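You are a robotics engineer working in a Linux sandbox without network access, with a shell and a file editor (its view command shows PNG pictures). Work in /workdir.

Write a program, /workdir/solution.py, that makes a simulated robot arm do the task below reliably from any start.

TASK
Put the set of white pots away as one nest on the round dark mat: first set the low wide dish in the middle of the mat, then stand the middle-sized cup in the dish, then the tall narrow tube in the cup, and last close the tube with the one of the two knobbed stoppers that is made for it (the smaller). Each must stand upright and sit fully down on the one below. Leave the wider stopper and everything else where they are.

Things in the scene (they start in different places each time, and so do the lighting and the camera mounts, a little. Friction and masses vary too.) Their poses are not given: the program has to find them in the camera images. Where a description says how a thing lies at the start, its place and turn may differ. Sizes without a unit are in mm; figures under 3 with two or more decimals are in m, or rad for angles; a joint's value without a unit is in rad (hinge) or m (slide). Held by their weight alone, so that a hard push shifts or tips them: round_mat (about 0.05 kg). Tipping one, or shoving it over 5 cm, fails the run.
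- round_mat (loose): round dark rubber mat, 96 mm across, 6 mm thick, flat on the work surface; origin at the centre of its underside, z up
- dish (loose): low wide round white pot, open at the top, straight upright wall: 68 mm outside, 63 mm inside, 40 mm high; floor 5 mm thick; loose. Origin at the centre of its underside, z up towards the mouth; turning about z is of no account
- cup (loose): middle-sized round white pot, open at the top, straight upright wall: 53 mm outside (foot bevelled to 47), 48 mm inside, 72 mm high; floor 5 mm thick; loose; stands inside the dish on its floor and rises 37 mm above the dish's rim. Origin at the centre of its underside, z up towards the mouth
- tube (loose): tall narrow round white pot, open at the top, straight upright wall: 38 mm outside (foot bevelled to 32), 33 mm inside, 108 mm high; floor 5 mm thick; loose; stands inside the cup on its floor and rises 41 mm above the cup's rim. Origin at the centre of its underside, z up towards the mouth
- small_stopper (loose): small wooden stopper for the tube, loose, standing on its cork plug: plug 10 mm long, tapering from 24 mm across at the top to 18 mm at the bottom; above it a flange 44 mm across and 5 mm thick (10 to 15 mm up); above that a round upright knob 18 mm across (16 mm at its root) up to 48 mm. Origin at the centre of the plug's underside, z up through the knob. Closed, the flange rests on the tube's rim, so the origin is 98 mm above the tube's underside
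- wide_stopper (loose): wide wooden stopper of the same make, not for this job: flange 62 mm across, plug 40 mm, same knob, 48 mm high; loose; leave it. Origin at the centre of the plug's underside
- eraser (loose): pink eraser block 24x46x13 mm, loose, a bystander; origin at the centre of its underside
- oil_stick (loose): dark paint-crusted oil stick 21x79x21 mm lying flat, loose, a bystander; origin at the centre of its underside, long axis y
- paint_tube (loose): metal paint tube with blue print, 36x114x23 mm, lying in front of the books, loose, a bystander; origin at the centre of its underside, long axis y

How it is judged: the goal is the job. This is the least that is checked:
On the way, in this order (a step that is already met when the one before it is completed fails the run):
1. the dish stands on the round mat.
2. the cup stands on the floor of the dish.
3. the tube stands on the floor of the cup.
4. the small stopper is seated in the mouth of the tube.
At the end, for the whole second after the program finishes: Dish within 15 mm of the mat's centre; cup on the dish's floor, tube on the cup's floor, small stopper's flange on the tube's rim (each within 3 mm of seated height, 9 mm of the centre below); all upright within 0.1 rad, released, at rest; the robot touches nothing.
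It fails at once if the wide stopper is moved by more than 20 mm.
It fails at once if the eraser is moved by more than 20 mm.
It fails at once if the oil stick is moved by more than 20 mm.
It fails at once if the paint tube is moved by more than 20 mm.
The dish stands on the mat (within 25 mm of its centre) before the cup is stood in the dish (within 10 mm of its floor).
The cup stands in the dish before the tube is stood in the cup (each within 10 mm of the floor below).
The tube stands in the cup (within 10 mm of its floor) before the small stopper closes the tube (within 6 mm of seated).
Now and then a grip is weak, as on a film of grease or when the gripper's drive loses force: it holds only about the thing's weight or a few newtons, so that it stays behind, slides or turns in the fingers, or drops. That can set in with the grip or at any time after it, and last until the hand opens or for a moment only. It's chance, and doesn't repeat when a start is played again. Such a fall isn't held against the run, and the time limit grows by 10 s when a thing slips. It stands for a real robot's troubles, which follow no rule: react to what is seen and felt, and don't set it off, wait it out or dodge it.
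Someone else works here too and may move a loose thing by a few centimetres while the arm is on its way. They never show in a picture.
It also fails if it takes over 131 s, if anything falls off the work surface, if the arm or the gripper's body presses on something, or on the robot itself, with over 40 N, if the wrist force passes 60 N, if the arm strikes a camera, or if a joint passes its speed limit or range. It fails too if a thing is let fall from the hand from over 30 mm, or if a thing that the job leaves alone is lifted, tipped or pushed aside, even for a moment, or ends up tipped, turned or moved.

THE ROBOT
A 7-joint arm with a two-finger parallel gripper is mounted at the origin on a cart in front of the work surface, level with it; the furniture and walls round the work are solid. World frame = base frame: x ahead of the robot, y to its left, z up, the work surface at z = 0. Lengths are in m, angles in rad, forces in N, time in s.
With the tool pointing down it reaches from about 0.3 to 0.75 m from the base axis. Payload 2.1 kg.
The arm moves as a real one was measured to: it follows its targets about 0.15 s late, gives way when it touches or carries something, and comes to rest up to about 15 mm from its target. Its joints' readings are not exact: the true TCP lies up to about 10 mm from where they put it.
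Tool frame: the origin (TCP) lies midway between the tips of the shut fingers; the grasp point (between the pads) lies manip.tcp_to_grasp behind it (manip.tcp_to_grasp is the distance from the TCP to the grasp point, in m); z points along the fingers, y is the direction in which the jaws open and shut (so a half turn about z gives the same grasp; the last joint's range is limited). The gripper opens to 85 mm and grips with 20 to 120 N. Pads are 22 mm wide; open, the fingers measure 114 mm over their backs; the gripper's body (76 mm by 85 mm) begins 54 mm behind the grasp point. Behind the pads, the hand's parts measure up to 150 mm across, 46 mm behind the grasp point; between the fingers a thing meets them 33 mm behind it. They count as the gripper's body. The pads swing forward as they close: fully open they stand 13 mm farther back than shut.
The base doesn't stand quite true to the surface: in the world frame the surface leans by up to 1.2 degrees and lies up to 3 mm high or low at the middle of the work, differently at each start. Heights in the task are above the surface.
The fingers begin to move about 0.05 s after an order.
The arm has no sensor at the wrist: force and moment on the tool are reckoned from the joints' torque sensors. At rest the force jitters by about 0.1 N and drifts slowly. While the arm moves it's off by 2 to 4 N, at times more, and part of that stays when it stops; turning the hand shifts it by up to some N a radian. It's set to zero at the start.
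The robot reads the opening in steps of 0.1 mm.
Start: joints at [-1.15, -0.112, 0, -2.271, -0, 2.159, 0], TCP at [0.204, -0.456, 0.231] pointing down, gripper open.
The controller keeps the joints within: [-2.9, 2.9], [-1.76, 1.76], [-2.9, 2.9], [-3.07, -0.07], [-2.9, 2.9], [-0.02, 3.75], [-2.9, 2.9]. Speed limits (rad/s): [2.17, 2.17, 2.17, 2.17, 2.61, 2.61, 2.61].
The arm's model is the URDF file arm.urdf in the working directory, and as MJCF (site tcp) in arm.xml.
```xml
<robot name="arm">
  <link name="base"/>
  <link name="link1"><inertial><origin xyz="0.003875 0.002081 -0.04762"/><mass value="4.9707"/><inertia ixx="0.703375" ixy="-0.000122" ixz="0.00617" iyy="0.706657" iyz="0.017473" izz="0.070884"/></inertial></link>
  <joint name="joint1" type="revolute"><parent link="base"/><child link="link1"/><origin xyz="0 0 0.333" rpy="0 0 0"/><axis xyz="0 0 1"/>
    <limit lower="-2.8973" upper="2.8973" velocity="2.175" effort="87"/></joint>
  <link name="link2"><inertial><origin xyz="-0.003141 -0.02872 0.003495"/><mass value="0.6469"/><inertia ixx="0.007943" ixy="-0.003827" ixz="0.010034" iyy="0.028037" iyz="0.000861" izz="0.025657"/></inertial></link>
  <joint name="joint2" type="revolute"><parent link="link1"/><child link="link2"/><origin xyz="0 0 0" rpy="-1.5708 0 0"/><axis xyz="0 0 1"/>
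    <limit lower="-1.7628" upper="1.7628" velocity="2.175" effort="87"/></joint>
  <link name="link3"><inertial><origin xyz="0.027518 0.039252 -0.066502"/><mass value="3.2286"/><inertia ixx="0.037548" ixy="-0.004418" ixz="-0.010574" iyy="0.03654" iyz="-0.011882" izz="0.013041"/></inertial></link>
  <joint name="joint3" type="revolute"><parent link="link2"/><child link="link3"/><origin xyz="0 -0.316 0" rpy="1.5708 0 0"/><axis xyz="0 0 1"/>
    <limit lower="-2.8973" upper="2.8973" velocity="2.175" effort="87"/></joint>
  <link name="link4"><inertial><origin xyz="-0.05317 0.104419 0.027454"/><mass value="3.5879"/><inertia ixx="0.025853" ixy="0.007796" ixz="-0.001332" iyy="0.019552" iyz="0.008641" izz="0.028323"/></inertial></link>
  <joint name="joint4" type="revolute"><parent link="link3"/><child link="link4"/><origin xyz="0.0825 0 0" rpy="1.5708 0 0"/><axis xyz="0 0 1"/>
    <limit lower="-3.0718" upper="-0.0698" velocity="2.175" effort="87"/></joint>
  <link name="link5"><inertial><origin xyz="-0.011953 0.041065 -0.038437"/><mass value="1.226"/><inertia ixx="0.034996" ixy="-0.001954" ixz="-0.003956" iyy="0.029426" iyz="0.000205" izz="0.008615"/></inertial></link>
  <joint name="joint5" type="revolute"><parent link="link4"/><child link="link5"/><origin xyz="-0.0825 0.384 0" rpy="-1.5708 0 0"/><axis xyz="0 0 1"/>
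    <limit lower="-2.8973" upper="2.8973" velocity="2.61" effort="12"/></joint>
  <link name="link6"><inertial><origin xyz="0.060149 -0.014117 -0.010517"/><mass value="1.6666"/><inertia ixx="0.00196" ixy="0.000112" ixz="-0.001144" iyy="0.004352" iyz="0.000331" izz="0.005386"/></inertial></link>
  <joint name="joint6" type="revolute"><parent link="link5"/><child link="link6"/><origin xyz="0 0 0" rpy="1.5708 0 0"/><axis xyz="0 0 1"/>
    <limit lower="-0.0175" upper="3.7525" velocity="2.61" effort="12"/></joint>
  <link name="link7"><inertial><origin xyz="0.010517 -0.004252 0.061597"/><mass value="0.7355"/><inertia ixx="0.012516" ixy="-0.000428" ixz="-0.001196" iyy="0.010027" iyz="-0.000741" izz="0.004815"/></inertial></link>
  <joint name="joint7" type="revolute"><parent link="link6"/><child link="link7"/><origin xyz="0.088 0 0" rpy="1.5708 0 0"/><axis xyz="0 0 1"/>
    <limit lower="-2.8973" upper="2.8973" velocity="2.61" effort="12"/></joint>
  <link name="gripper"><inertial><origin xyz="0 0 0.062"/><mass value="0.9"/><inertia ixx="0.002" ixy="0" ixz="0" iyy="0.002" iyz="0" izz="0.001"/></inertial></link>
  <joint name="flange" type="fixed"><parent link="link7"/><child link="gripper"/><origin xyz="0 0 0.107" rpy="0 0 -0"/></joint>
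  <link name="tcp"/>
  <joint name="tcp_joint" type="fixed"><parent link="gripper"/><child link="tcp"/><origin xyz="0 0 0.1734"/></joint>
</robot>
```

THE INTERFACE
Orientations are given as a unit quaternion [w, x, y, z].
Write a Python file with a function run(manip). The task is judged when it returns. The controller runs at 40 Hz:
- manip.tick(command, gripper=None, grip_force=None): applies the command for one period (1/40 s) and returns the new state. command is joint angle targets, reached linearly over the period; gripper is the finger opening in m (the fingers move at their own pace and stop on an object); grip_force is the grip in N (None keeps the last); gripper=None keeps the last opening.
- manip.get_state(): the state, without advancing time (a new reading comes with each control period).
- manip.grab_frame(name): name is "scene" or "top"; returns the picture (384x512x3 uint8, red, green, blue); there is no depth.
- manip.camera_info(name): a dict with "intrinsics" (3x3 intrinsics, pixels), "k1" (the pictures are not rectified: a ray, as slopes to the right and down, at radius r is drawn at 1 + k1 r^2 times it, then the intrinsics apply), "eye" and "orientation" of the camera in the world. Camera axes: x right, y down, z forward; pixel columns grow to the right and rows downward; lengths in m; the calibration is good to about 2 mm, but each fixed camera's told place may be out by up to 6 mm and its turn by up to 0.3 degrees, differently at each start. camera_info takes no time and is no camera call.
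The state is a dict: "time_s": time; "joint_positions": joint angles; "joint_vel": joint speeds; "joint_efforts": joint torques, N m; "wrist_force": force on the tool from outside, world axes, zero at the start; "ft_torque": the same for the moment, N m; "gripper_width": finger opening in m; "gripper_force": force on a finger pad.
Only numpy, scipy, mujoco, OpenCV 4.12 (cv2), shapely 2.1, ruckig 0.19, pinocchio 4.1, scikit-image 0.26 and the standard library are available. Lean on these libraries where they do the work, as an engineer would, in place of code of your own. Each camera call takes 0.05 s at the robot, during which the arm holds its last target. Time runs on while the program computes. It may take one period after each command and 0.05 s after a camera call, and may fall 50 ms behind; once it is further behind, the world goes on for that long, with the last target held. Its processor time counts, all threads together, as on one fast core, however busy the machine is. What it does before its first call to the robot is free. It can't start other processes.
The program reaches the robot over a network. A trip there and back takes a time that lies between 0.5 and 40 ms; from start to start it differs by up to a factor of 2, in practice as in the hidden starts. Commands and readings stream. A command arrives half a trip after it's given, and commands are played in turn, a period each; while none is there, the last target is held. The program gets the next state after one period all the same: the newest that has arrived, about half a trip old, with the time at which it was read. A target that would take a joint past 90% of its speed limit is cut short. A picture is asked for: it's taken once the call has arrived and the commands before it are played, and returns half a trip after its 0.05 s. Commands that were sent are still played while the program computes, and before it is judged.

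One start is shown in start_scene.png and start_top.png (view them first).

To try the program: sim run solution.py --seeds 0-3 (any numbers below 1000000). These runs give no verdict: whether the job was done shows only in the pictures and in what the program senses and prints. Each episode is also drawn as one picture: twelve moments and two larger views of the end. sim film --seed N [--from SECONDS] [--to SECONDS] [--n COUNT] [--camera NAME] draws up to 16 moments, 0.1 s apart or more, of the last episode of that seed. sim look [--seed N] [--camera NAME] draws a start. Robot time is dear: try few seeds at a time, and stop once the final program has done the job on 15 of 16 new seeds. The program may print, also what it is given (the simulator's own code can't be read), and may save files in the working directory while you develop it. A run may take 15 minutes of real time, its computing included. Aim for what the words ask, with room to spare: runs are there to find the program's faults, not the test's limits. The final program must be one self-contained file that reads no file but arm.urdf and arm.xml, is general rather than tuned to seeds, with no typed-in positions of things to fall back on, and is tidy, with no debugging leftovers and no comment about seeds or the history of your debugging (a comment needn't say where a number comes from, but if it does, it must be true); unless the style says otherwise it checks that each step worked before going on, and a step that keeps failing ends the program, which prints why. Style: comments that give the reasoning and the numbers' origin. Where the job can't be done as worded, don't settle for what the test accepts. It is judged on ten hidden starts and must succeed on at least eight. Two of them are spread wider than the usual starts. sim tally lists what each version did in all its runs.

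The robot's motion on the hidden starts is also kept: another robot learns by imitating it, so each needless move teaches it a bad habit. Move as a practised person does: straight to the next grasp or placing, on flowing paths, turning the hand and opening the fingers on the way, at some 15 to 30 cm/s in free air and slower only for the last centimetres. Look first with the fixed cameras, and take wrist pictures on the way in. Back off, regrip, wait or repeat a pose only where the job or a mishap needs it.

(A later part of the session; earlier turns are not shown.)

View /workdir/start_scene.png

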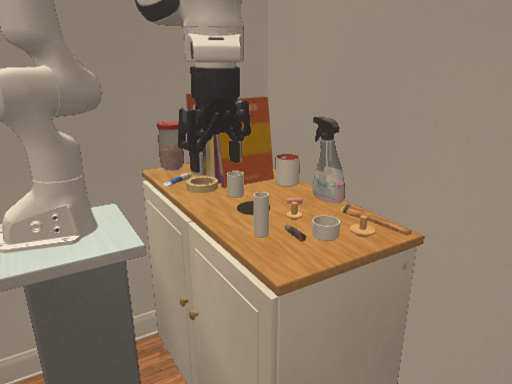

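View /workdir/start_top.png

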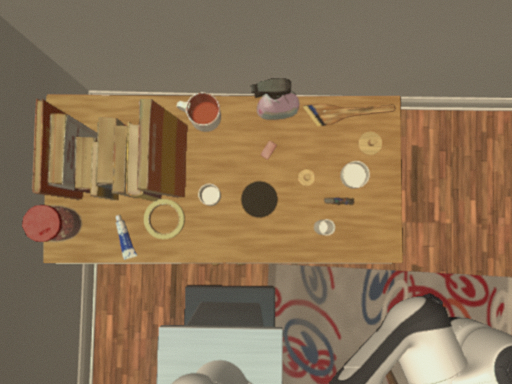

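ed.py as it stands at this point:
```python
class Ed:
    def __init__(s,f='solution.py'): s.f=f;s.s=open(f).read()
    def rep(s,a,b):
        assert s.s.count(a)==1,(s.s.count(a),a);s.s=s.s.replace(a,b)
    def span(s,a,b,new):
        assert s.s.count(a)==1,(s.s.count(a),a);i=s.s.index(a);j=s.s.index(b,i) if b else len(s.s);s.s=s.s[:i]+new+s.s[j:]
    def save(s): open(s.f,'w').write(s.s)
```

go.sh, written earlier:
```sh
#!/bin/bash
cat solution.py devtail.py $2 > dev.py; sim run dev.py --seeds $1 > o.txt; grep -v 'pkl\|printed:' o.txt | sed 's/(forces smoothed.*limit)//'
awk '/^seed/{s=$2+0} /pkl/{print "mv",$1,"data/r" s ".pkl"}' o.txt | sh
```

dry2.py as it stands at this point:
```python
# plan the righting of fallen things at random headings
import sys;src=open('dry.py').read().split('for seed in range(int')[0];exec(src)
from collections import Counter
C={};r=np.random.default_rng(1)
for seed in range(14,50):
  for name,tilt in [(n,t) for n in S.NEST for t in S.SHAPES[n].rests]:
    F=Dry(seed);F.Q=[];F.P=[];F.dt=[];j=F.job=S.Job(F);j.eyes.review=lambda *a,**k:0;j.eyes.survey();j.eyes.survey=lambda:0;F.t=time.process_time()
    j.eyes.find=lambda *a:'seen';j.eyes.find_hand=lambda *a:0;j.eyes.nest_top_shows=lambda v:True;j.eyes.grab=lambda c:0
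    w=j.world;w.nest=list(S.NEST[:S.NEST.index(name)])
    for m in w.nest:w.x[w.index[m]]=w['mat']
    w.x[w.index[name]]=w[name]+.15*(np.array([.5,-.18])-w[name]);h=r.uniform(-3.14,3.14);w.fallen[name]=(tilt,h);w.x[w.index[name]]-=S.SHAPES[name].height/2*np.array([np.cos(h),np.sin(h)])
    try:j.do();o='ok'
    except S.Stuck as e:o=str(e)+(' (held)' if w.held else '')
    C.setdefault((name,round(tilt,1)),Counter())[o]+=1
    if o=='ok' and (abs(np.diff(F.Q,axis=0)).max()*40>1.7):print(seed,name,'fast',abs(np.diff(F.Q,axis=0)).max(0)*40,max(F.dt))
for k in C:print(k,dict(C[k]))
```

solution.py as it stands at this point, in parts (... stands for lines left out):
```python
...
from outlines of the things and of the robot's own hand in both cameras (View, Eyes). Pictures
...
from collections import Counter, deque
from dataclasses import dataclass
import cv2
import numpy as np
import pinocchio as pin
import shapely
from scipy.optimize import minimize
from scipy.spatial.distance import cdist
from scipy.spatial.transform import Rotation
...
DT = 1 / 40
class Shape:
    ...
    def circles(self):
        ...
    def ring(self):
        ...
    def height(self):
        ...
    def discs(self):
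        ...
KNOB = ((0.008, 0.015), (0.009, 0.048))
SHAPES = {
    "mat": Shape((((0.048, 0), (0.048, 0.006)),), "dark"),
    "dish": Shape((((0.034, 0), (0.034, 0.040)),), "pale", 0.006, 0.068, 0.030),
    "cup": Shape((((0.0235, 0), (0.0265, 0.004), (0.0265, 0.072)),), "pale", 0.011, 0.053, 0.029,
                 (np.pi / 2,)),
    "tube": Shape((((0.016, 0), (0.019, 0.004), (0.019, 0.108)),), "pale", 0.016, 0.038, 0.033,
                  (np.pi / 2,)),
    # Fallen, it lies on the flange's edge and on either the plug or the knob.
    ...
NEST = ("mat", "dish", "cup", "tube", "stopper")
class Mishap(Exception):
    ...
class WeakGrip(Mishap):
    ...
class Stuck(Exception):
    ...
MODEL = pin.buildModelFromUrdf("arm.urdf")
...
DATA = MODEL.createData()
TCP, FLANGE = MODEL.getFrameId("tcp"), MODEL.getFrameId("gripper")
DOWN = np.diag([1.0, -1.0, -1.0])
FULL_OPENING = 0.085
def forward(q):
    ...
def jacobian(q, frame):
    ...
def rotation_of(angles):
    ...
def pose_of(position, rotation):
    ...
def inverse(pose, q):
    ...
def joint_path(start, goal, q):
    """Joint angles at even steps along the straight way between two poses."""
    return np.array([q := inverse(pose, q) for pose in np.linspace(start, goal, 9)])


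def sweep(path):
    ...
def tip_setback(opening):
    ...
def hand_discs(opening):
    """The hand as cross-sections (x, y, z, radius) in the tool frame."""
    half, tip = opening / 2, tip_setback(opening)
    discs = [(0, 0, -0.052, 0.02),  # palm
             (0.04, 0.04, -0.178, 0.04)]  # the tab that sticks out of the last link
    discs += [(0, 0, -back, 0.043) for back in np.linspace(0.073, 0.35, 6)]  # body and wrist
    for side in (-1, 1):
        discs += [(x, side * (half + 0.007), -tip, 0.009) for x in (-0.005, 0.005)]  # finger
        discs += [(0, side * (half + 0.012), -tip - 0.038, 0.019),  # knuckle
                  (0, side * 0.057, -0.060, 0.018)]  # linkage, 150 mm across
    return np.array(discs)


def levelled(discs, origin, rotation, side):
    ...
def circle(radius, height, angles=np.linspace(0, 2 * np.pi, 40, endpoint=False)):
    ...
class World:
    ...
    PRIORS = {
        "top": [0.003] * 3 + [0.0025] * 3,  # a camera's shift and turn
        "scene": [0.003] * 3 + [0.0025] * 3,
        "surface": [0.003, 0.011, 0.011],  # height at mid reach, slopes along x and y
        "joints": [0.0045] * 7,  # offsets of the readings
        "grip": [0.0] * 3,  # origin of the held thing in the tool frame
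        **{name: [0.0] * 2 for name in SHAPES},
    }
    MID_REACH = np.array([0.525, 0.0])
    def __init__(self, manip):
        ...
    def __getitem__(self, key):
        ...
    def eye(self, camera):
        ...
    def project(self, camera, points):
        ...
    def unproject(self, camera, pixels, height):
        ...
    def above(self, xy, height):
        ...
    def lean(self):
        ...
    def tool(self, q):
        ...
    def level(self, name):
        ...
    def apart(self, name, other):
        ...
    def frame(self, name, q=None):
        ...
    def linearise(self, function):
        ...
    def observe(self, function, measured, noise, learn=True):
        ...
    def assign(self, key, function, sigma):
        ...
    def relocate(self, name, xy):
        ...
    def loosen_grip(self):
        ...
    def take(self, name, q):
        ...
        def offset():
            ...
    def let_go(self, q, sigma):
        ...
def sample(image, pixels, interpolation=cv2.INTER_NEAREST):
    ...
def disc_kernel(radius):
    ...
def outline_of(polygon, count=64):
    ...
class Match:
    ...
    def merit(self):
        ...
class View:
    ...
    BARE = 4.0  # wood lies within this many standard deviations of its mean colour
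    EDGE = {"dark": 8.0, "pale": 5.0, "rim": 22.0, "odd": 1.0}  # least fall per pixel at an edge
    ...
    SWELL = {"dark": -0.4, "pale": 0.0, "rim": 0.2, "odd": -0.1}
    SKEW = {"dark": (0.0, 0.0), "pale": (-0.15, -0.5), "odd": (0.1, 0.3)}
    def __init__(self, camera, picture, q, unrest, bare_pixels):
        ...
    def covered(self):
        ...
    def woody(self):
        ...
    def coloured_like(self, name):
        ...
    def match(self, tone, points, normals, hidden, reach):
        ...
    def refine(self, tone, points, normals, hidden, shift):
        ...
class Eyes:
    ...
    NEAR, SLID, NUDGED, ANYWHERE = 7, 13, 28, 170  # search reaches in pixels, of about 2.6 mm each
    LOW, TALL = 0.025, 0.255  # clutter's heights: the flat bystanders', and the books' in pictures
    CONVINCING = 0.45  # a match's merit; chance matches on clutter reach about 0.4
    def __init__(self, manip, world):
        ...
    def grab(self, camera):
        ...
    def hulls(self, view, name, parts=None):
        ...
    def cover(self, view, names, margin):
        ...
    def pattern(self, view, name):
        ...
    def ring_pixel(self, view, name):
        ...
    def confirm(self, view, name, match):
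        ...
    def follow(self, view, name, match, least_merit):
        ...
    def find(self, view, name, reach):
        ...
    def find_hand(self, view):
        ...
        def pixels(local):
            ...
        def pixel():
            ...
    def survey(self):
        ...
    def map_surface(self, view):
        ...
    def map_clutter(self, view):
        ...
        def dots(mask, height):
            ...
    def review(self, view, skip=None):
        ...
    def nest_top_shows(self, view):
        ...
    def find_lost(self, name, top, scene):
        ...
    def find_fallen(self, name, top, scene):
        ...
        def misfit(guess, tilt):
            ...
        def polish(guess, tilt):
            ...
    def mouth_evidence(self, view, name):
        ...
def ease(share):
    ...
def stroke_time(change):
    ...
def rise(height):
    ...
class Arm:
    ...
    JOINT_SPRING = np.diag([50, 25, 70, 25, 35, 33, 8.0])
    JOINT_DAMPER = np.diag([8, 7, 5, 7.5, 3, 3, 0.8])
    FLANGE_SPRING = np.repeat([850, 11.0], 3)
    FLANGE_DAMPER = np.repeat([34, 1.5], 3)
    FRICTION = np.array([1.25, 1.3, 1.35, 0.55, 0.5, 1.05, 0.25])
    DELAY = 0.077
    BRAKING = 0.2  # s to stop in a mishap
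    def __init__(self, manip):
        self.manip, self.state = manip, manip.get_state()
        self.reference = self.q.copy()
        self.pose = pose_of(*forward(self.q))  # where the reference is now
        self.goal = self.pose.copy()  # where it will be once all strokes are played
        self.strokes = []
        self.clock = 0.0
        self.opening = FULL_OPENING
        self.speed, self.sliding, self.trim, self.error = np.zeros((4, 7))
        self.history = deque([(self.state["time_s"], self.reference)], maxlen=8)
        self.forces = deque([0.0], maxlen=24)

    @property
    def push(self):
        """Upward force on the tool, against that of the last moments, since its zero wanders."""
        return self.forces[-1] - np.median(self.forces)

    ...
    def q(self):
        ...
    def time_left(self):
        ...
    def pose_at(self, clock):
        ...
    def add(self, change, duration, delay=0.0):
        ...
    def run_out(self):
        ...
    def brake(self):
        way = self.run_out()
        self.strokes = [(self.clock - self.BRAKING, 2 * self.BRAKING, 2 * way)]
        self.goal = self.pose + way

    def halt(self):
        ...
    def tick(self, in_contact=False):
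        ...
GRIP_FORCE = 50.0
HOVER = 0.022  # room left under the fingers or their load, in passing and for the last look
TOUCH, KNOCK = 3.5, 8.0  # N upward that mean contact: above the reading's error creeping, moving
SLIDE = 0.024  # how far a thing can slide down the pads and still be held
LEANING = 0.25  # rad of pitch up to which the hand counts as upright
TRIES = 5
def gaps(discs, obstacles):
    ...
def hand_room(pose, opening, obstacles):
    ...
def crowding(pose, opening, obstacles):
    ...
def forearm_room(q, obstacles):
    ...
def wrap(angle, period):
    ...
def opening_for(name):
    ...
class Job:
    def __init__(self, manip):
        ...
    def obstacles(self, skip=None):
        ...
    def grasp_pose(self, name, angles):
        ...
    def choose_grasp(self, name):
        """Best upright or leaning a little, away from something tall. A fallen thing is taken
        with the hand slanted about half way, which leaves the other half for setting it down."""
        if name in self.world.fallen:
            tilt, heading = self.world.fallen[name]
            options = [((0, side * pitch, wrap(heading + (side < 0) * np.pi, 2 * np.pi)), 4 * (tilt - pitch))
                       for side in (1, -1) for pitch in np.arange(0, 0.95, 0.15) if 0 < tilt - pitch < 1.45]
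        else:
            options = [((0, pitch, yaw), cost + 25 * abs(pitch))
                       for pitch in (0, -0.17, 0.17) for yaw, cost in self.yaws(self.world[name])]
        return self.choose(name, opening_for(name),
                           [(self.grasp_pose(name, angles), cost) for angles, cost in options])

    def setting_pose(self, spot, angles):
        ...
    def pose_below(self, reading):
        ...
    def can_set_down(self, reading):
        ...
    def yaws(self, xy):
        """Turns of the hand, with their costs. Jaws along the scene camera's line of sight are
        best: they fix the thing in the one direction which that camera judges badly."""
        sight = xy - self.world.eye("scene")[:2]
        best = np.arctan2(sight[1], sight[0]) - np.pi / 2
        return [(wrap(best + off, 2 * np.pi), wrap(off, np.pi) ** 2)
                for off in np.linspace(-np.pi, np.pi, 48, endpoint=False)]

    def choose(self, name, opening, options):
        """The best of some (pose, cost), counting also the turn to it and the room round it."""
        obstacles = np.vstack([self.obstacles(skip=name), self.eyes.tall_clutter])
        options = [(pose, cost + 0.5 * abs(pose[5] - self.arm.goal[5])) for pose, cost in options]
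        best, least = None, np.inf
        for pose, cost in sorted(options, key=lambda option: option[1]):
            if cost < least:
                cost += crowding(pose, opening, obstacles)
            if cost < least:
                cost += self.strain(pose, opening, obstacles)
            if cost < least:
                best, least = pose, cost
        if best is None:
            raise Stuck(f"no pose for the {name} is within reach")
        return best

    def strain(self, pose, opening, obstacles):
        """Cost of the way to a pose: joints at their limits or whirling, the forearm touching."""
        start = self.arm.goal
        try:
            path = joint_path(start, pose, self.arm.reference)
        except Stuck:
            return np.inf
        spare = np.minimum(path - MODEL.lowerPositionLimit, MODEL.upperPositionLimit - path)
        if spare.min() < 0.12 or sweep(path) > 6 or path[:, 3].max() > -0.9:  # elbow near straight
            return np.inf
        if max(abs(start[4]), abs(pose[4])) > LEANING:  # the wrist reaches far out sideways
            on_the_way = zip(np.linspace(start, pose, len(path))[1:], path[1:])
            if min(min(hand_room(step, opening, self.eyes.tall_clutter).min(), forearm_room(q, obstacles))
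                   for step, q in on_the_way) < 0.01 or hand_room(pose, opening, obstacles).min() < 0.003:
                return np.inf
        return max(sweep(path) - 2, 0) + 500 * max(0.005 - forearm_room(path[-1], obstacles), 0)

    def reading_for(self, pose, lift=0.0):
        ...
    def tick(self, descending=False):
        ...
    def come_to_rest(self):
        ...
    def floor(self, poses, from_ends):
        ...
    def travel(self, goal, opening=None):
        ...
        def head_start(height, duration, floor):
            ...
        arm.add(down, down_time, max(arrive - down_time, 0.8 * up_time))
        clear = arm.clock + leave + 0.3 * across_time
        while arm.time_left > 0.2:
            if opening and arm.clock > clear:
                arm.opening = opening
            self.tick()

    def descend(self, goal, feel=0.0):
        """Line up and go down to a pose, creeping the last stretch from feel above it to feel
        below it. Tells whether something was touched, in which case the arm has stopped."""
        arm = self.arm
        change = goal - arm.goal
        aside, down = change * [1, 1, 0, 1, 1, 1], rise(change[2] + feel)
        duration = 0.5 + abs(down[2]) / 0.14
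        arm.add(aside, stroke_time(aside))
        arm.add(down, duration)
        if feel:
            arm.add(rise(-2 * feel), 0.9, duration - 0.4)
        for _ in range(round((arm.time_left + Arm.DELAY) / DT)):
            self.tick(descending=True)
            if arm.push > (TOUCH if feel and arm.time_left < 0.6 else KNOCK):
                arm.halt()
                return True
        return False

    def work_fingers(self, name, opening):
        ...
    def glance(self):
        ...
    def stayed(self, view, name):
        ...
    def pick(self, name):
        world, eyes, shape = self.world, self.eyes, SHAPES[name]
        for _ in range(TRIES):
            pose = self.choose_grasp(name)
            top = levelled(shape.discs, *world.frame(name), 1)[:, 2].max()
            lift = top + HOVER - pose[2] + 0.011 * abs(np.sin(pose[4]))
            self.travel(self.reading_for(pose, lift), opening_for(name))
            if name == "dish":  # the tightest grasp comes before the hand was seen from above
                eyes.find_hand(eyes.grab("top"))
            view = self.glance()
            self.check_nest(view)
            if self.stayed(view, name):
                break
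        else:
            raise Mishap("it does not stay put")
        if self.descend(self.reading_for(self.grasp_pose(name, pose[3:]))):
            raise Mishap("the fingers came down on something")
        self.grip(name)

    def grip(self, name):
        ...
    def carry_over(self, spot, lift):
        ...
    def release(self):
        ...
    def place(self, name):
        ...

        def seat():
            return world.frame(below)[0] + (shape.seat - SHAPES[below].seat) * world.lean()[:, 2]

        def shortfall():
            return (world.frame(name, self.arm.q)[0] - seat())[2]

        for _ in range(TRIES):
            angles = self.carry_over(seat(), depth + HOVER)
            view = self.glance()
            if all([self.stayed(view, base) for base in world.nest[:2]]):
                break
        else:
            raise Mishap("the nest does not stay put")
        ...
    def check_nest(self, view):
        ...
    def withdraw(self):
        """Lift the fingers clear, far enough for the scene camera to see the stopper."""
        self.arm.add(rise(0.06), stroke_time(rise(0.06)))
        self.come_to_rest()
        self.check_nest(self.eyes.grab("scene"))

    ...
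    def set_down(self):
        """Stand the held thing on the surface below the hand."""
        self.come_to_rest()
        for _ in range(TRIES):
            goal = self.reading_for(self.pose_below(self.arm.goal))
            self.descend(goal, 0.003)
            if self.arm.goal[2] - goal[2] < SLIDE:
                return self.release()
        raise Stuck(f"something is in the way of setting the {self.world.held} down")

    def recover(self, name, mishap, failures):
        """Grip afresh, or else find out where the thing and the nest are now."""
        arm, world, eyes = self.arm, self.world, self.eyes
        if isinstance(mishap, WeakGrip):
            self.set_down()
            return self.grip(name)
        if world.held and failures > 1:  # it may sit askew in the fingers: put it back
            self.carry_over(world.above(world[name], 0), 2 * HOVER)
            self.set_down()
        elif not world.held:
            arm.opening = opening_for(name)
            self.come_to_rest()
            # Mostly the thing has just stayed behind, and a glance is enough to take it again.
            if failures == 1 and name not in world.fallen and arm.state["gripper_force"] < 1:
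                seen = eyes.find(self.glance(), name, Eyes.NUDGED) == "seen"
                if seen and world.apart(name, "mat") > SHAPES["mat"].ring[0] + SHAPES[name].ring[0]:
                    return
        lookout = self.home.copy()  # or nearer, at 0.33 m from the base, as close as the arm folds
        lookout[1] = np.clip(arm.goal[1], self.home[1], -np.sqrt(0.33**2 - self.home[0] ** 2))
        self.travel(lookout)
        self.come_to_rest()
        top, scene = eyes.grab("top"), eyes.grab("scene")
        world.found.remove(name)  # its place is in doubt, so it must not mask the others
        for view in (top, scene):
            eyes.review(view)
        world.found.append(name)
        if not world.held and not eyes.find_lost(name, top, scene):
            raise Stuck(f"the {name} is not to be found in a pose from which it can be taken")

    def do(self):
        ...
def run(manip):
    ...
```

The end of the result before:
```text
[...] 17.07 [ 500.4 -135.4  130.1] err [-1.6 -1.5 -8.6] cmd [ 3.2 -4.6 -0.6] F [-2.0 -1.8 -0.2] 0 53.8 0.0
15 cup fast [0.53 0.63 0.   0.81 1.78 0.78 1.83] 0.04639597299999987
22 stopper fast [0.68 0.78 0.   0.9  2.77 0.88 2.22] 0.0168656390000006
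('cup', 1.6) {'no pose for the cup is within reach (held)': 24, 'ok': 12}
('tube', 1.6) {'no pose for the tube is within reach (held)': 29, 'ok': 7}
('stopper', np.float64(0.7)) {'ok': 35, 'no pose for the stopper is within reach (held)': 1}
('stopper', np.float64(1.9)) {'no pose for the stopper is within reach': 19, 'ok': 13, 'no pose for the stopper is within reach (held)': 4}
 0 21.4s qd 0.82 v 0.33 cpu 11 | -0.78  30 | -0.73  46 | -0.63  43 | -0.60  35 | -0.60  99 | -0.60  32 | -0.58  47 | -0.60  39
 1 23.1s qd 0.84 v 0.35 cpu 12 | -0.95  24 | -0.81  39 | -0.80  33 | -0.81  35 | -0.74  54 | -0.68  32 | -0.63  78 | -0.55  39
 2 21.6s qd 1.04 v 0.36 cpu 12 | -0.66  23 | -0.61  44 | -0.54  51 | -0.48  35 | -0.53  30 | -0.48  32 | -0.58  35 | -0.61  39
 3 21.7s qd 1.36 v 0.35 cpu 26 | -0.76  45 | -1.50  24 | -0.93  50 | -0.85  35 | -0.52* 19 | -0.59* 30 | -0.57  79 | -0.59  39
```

```bash
cd /workdir; python - <<'E'
from ed import Ed
e=Ed()
e.rep('''        self.come_to_rest()
        for _ in range(TRIES):
            goal''','''        for _ in range(TRIES):
            goal''')
e.rep("        return self.forces[-1] - np.median(self.forces)","        return self.forces[-1] - np.median(self.forces) if self.clock > self.shaken_until else 0.0")
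e.rep("        self.forces = deque([0.0], maxlen=24)\n","        self.forces = deque([0.0], maxlen=24)\n        self.shaken_until = 0.0\n")
e.rep("        self.goal = self.pose + way\n","        self.goal = self.pose + way\n        self.shaken_until = self.clock + 2 * self.BRAKING  # hard braking reads as some 8 N\n")
e.save()
s=open('dry2.py').read().replace("range(14,50)","range(14,20)").replace("    try:j.do()",'''    os_=j.strain;why=Counter()
    def st(p,o,ob):
        x=os_(p,o,ob)
        if w.held and x==np.inf:
            try:
                P=S.joint_path(j.arm.goal,p,j.arm.reference);sp=np.minimum(P-S.MODEL.lowerPositionLimit,S.MODEL.upperPositionLimit-P).min(0)
                why[f'lim{sp.argmin()+1}' if sp.min()<.12 else 'sweep' if S.sweep(P)>6 else 'elbow' if P[:,3].max()>-.9 else f'hand{S.hand_room(p,o,ob).argmin()} {S.hand_room(p,o,ob).min():.3f}' if S.hand_room(p,o,ob).min()<.003 else 'way']+=1
            except S.Stuck: why['ik']+=1
        return x
    j.strain=st
    try:j.do()''').replace("    C.setdefault","    if 'held' in o:print(name,round(w.slant,2),w['grip']*1e3,w['mat'],why.most_common(6))\n    C.setdefault")
open('dry3.py','w').write(s)
E
python dry3.py
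```

```text
cup -1.42 [-54.75   0.    -5.22] [ 0.46 -0.18] [('ik', 15), ('sweep', 15), ('lim7', 14), ('lim6', 3), ('elbow', 1)]
tube 1.42 [86.39 -0.    1.87] [ 0.46 -0.18] [('hand2 -0.008', 23), ('ik', 8), ('lim5', 4), ('elbow', 2), ('hand7 -0.036', 2), ('hand6 -0.043', 1)]
15 cup fast [0.53 0.63 0.   0.81 1.78 0.78 1.83] 0.050170198
tube -1.27 [-84.51  -0.    14.96] [ 0.55 -0.37] [('ik', 23), ('sweep', 8), ('hand2 -0.004', 6), ('lim7', 4), ('lim5', 2), ('lim6', 1)]
cup -1.27 [-53.94   0.     3.19] [ 0.49 -0.13] [('lim7', 9), ('sweep', 9), ('ik', 8), ('lim5', 7), ('hand2 -0.006', 6), ('lim6', 4)]
cup -1.42 [-54.75  -0.    -5.22] [0.61 0.02] [('ik', 25), ('lim7', 8), ('lim5', 8), ('hand4 -0.041', 2), ('hand3 -0.041', 1), ('hand5 -0.041', 1)]
tube 1.27 [84.51 -0.   14.96] [0.61 0.02] [('ik', 16), ('sweep', 14), ('hand2 -0.004', 13), ('lim5', 4), ('elbow', 1)]
tube -1.42 [-86.39  -0.     1.87] [ 0.48 -0.31] [('ik', 19), ('lim7', 8), ('lim5', 6), ('hand2 -0.008', 5), ('lim6', 4), ('sweep', 2)]
('cup', 1.6) {'no pose for the cup is within reach (held)': 3, 'ok': 3}
('tube', 1.6) {'no pose for the tube is within reach (held)': 4, 'ok': 2}
('stopper', np.float64(0.7)) {'ok': 6}
('stopper', np.float64(1.9)) {'no pose for the stopper is within reach': 4, 'ok': 2}
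```

```bash
cd /workdir; python - <<'E'
from ed import Ed
e=Ed()
e.rep("4 * (tilt - pitch))","10 * (tilt - pitch) ** 2)")
e.rep("    discs += [(0, 0, -back, 0.043) for back in np.linspace(0.073, 0.35, 6)]  # body and wrist\n","    discs += [(x, y, -0.073, 0.02) for x, y, _ in circle(0.023, 0)[::10]]  # the body's front\n    discs += [(0, 0, -back, 0.043) for back in np.linspace(0.125, 0.35, 5)]  # body and wrist\n")
e.rep("np.linspace(start, goal, 9)","np.linspace(start, goal, 13)")
e.save()
E
OMP_NUM_THREADS=1 python dry2.py; sed -i 's/range(14,20)/range(14,26)/' dry3.py; python dry3.py
```

```text
14 tube fast [0.51 1.05 0.   0.59 1.6  0.8  1.75] 0.08610484900000004
15 cup fast [0.53 0.63 0.   0.81 1.78 0.78 1.83] 0.06823571900000003
22 stopper fast [0.68 0.7  0.   0.8  2.77 0.78 2.22] 0.023935146999999546
('cup', 1.6) {'no pose for the cup is within reach (held)': 10, 'ok': 25, 'no pose for the tube is within reach': 1}
('tube', 1.6) {'ok': 25, 'no pose for the tube is within reach (held)': 9, 'no pose for the stopper is within reach': 2}
('stopper', np.float64(0.7)) {'ok': 35, 'no pose for the stopper is within reach (held)': 1}
('stopper', np.float64(1.9)) {'no pose for the stopper is within reach': 19, 'ok': 14, 'no pose for the stopper is within reach (held)': 3}
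cup -1.42 [-54.75   0.    -5.22] [ 0.46 -0.18] [('lim7', 20), ('sweep', 16), ('ik', 9), ('lim5', 2), ('lim6', 1)]
14 tube fast [0.51 1.05 0.   0.59 1.6  0.8  1.75] 0.12248176200000005
15 cup fast [0.53 0.63 0.   0.81 1.78 0.78 1.83] 0.058807258000000306
cup -1.42 [-54.75  -0.    -5.22] [0.61 0.02] [('ik', 24), ('lim7', 8), ('lim5', 8), ('hand7 -0.041', 2), ('hand7 -0.040', 1), ('hand6 -0.042', 1)]
tube 0.97 [74.05  0.   39.48] [ 0.56 -0.09] [('sweep', 37), ('ik', 8), ('lim5', 3)]
22 stopper fast [0.68 0.7  0.   0.8  2.77 0.78 2.22] 0.021271795000000537
stopper 1.35 [31.64 -0.    1.58] [0.46 0.01] [('sweep', 42), ('lim4', 4), ('lim5', 2)]
cup 1.42 [54.75 -0.   -5.22] [ 0.61 -0.04] [('ik', 18), ('way', 3), ('lim5', 3), ('hand1 -0.019', 1), ('hand1 -0.002', 1), ('hand1 -0.031', 1)]
('cup', 1.6) {'no pose for the cup is within reach (held)': 3, 'ok': 9}
('tube', 1.6) {'ok': 11, 'no pose for the tube is within reach (held)': 1}
('stopper', np.float64(0.7)) {'ok': 12}
('stopper', np.float64(1.9)) {'no pose for the stopper is within reach': 7, 'ok': 4, 'no pose for the stopper is within reach (held)': 1}
```

```bash
cd /workdir; python - <<'E'
from ed import Ed
e=Ed()
e.rep('''    def choose(self, name, opening, options):
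        """The best of some (pose, cost), counting also the turn to it and the room round it."""''','''    def choose(self, name, opening, options):
        """The best pose for handling a thing. If the hand is slanted and there is no good way
        from here, it is first turned upright, high up."""
        best = self.cheapest(name, opening, options)
        if best is None and abs(self.arm.goal[4]) > 0.1:
            self.straighten()
            best = self.cheapest(name, opening, options)
        if best is None:
            raise Stuck(f"no pose for the {name} is within reach")
        return best

    def cheapest(self, name, opening, options):
        """The best of some (pose, cost), counting also the turn to it and the room round it."""''')
e.rep('''                best, least = pose, cost
        if best is None:
            raise Stuck(f"no pose for the {name} is within reach")
''','''                best, least = pose, cost
''')
e.rep('''    def descend(self''','''    def straighten(self):
        """Turn a slanted hand upright, at the start's height and on the way towards it."""
        options = [(np.r_[xy, self.home[2], 0, 0, yaw], abs(yaw - self.home[5]))
                   for xy in np.linspace(self.arm.goal[:2], self.home[:2], 3)
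                   for yaw in np.arange(-2.5, 2, 0.5)]
        pose = self.cheapest(None, self.arm.state["gripper_width"], options)
        if pose is None:
            raise Stuck("there is no safe way to turn the hand upright")
        self.travel(pose)
        self.come_to_rest()

    def descend(self''')
e.rep("        lookout = self.home.copy()","        if abs(arm.goal[4]) > LEANING:\n            self.straighten()\n        lookout = self.home.copy()")
e.rep("sweep(path) > 6","sweep(path) > 5")
e.save()
E
OMP_NUM_THREADS=1 python dry2.py
for n in tube cup stopper; do cat > inj_$n.py <<E
_I={'n':0}
def _inject(s,g):
    j=s.job
    if _I['n']==0 and j.world.held=='$n' and np.linalg.norm(j.arm.pose[:2]-j.world['$n'])>.06: _I['n']=1
    if 0<_I['n']<7: _I['n']+=1;return SHAPES['$n'].girth+.006
    return g
E
done; ./go.sh 6 inj_tube.py;  ./go.sh 12 inj_stopper.py
```

```text
15 cup fast [0.53 0.63 0.   0.81 1.78 0.78 1.83] 0.05591572499999997
22 stopper fast [0.68 0.7  0.   0.8  2.77 0.78 2.22] 0.021153813999999826
48 tube fast [0.77 0.93 0.   1.1  1.81 1.03 1.54] 0.09876846400000261
('cup', 1.6) {'no pose for the cup is within reach (held)': 8, 'ok': 28}
('tube', 1.6) {'ok': 28, 'no pose for the tube is within reach (held)': 7, 'there is no safe way to turn the hand upright': 1}
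('stopper', np.float64(0.7)) {'ok': 35, 'no pose for the stopper is within reach (held)': 1}
('stopper', np.float64(1.9)) {'no pose for the stopper is within reach': 20, 'ok': 16}
seed 6: ran (30.28 s, 0.33 s of it while the program computed)
  peaks : {'wrist_N': 9.5, 'joint_speed': 0.54}
    The nest stands on the mat, closed with the small stopper.
      6.84 *let go dish grip [-1.3 -0.   4.1] off seat [-1.4  1.1 -0.1]
     11.53 *let go cup grip [-1.3 -0.  41.1] off seat [-0.5  0.3 -0.2]
     15.46 !MISHAP the grip was weak
     15.71 *let go tube grip [ 0.3  0.  74.6] off seat [-104.3  -82.2   96.6]
     15.71 !MISHAP it slipped from the fingers
     17.65 !MOVED tube [-19.3 -15. ]
     17.65 !lost True ['mat', 'dish', 'cup', 'tube', 'stopper']
     22.88 *let go tube grip [ 0.2  0.  74.7] off seat [-0.9 -0.6  0.1]
     27.98 *let go stopper grip [-1.2 -0.  22.9] off seat [ 0.7 -0.8  0.2]
seed 6 drawn, picture: /workdir/pics/film_39_6.png
1 run
seed 12: stopped at 26.81 s: the force at the wrist passed 60 N (26.81 s, 0.29 s of it while the program computed)
  peaks : {'wrist_N': 61.27, 'joint_speed': 0.39}
    Traceback (most recent call last):
      File "/workdir/dev.py", line 1318, in run
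        try: _run(P)
             ~~~~^^^
      File "/workdir/dev.py", line 1271, in run
        Job(manip).do()
        ~~~~~~~~~~~~~^^
      File "/workdir/dev.py", line 1261, in do
        self.pick(name)
        ~~~~~~~~~^^^^^^
      File "/workdir/dev.py", line 1130, in pick
        self.travel(self.reading_for(pose, lift), opening_for(name))
        ~~~~~~~~~~~^^^^^^^^^^^^^^^^^^^^^^^^^^^^^^^^^^^^^^^^^^^^^^^^^
      File "/workdir/dev.py", line 1299, in f
        r=o(s,*a,**k)
      File "/workdir/dev.py", line 1064, in travel
        self.tick()
        ~~~~~~~~~^^
      File "/workdir/dev.py", line 1001, in tick
        arm.tick()
        ~~~~~~~~^^
      File "/workdir/dev.py", line 828, in tick
        self.state = self.manip.tick(q + lead + 0.25 * self.error + self.trim, self.opening, GRIP_FORCE)
                     ~~~~~~~~~~~~~~~^^^^^^^^^^^^^^^^^^^^^^^^^^^^^^^^^^^^^^^^^^^^^^^^^^^^^^^^^^^^^^^^^^^^
      File "/workdir/dev.py", line 1285, in tick
        st=s.m.tick(q,g,f);s.log.append((q,g,st,s.job.arm.pose));return st
    Over: ended
    
      5.78 *let go dish grip [-0.2 -0.   4.2] off seat [-0.6  0.7 -0.1]
     11.48 *let go cup grip [-2.  -0.  40.5] off seat [-0.5  1.1  0. ]
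     16.90 *let go tube grip [-0.3 -0.  74.4] off seat [-0.4  0.1 -0.5]
     21.42 *let go stopper grip [ 0.5  0.  23.2] off seat [ -64.4 -155.3   33.9]
     21.42 !MISHAP it slipped from the fingers
     21.70 !MOVED stopper [ 53.5 -46.7]
     24.03 !MOVED stopper [109.2 449.8]
     24.03 !lost True ['mat', 'dish', 'cup', 'tube']
seed 12 drawn, picture: /workdir/pics/film_40_12.png
1 run
```

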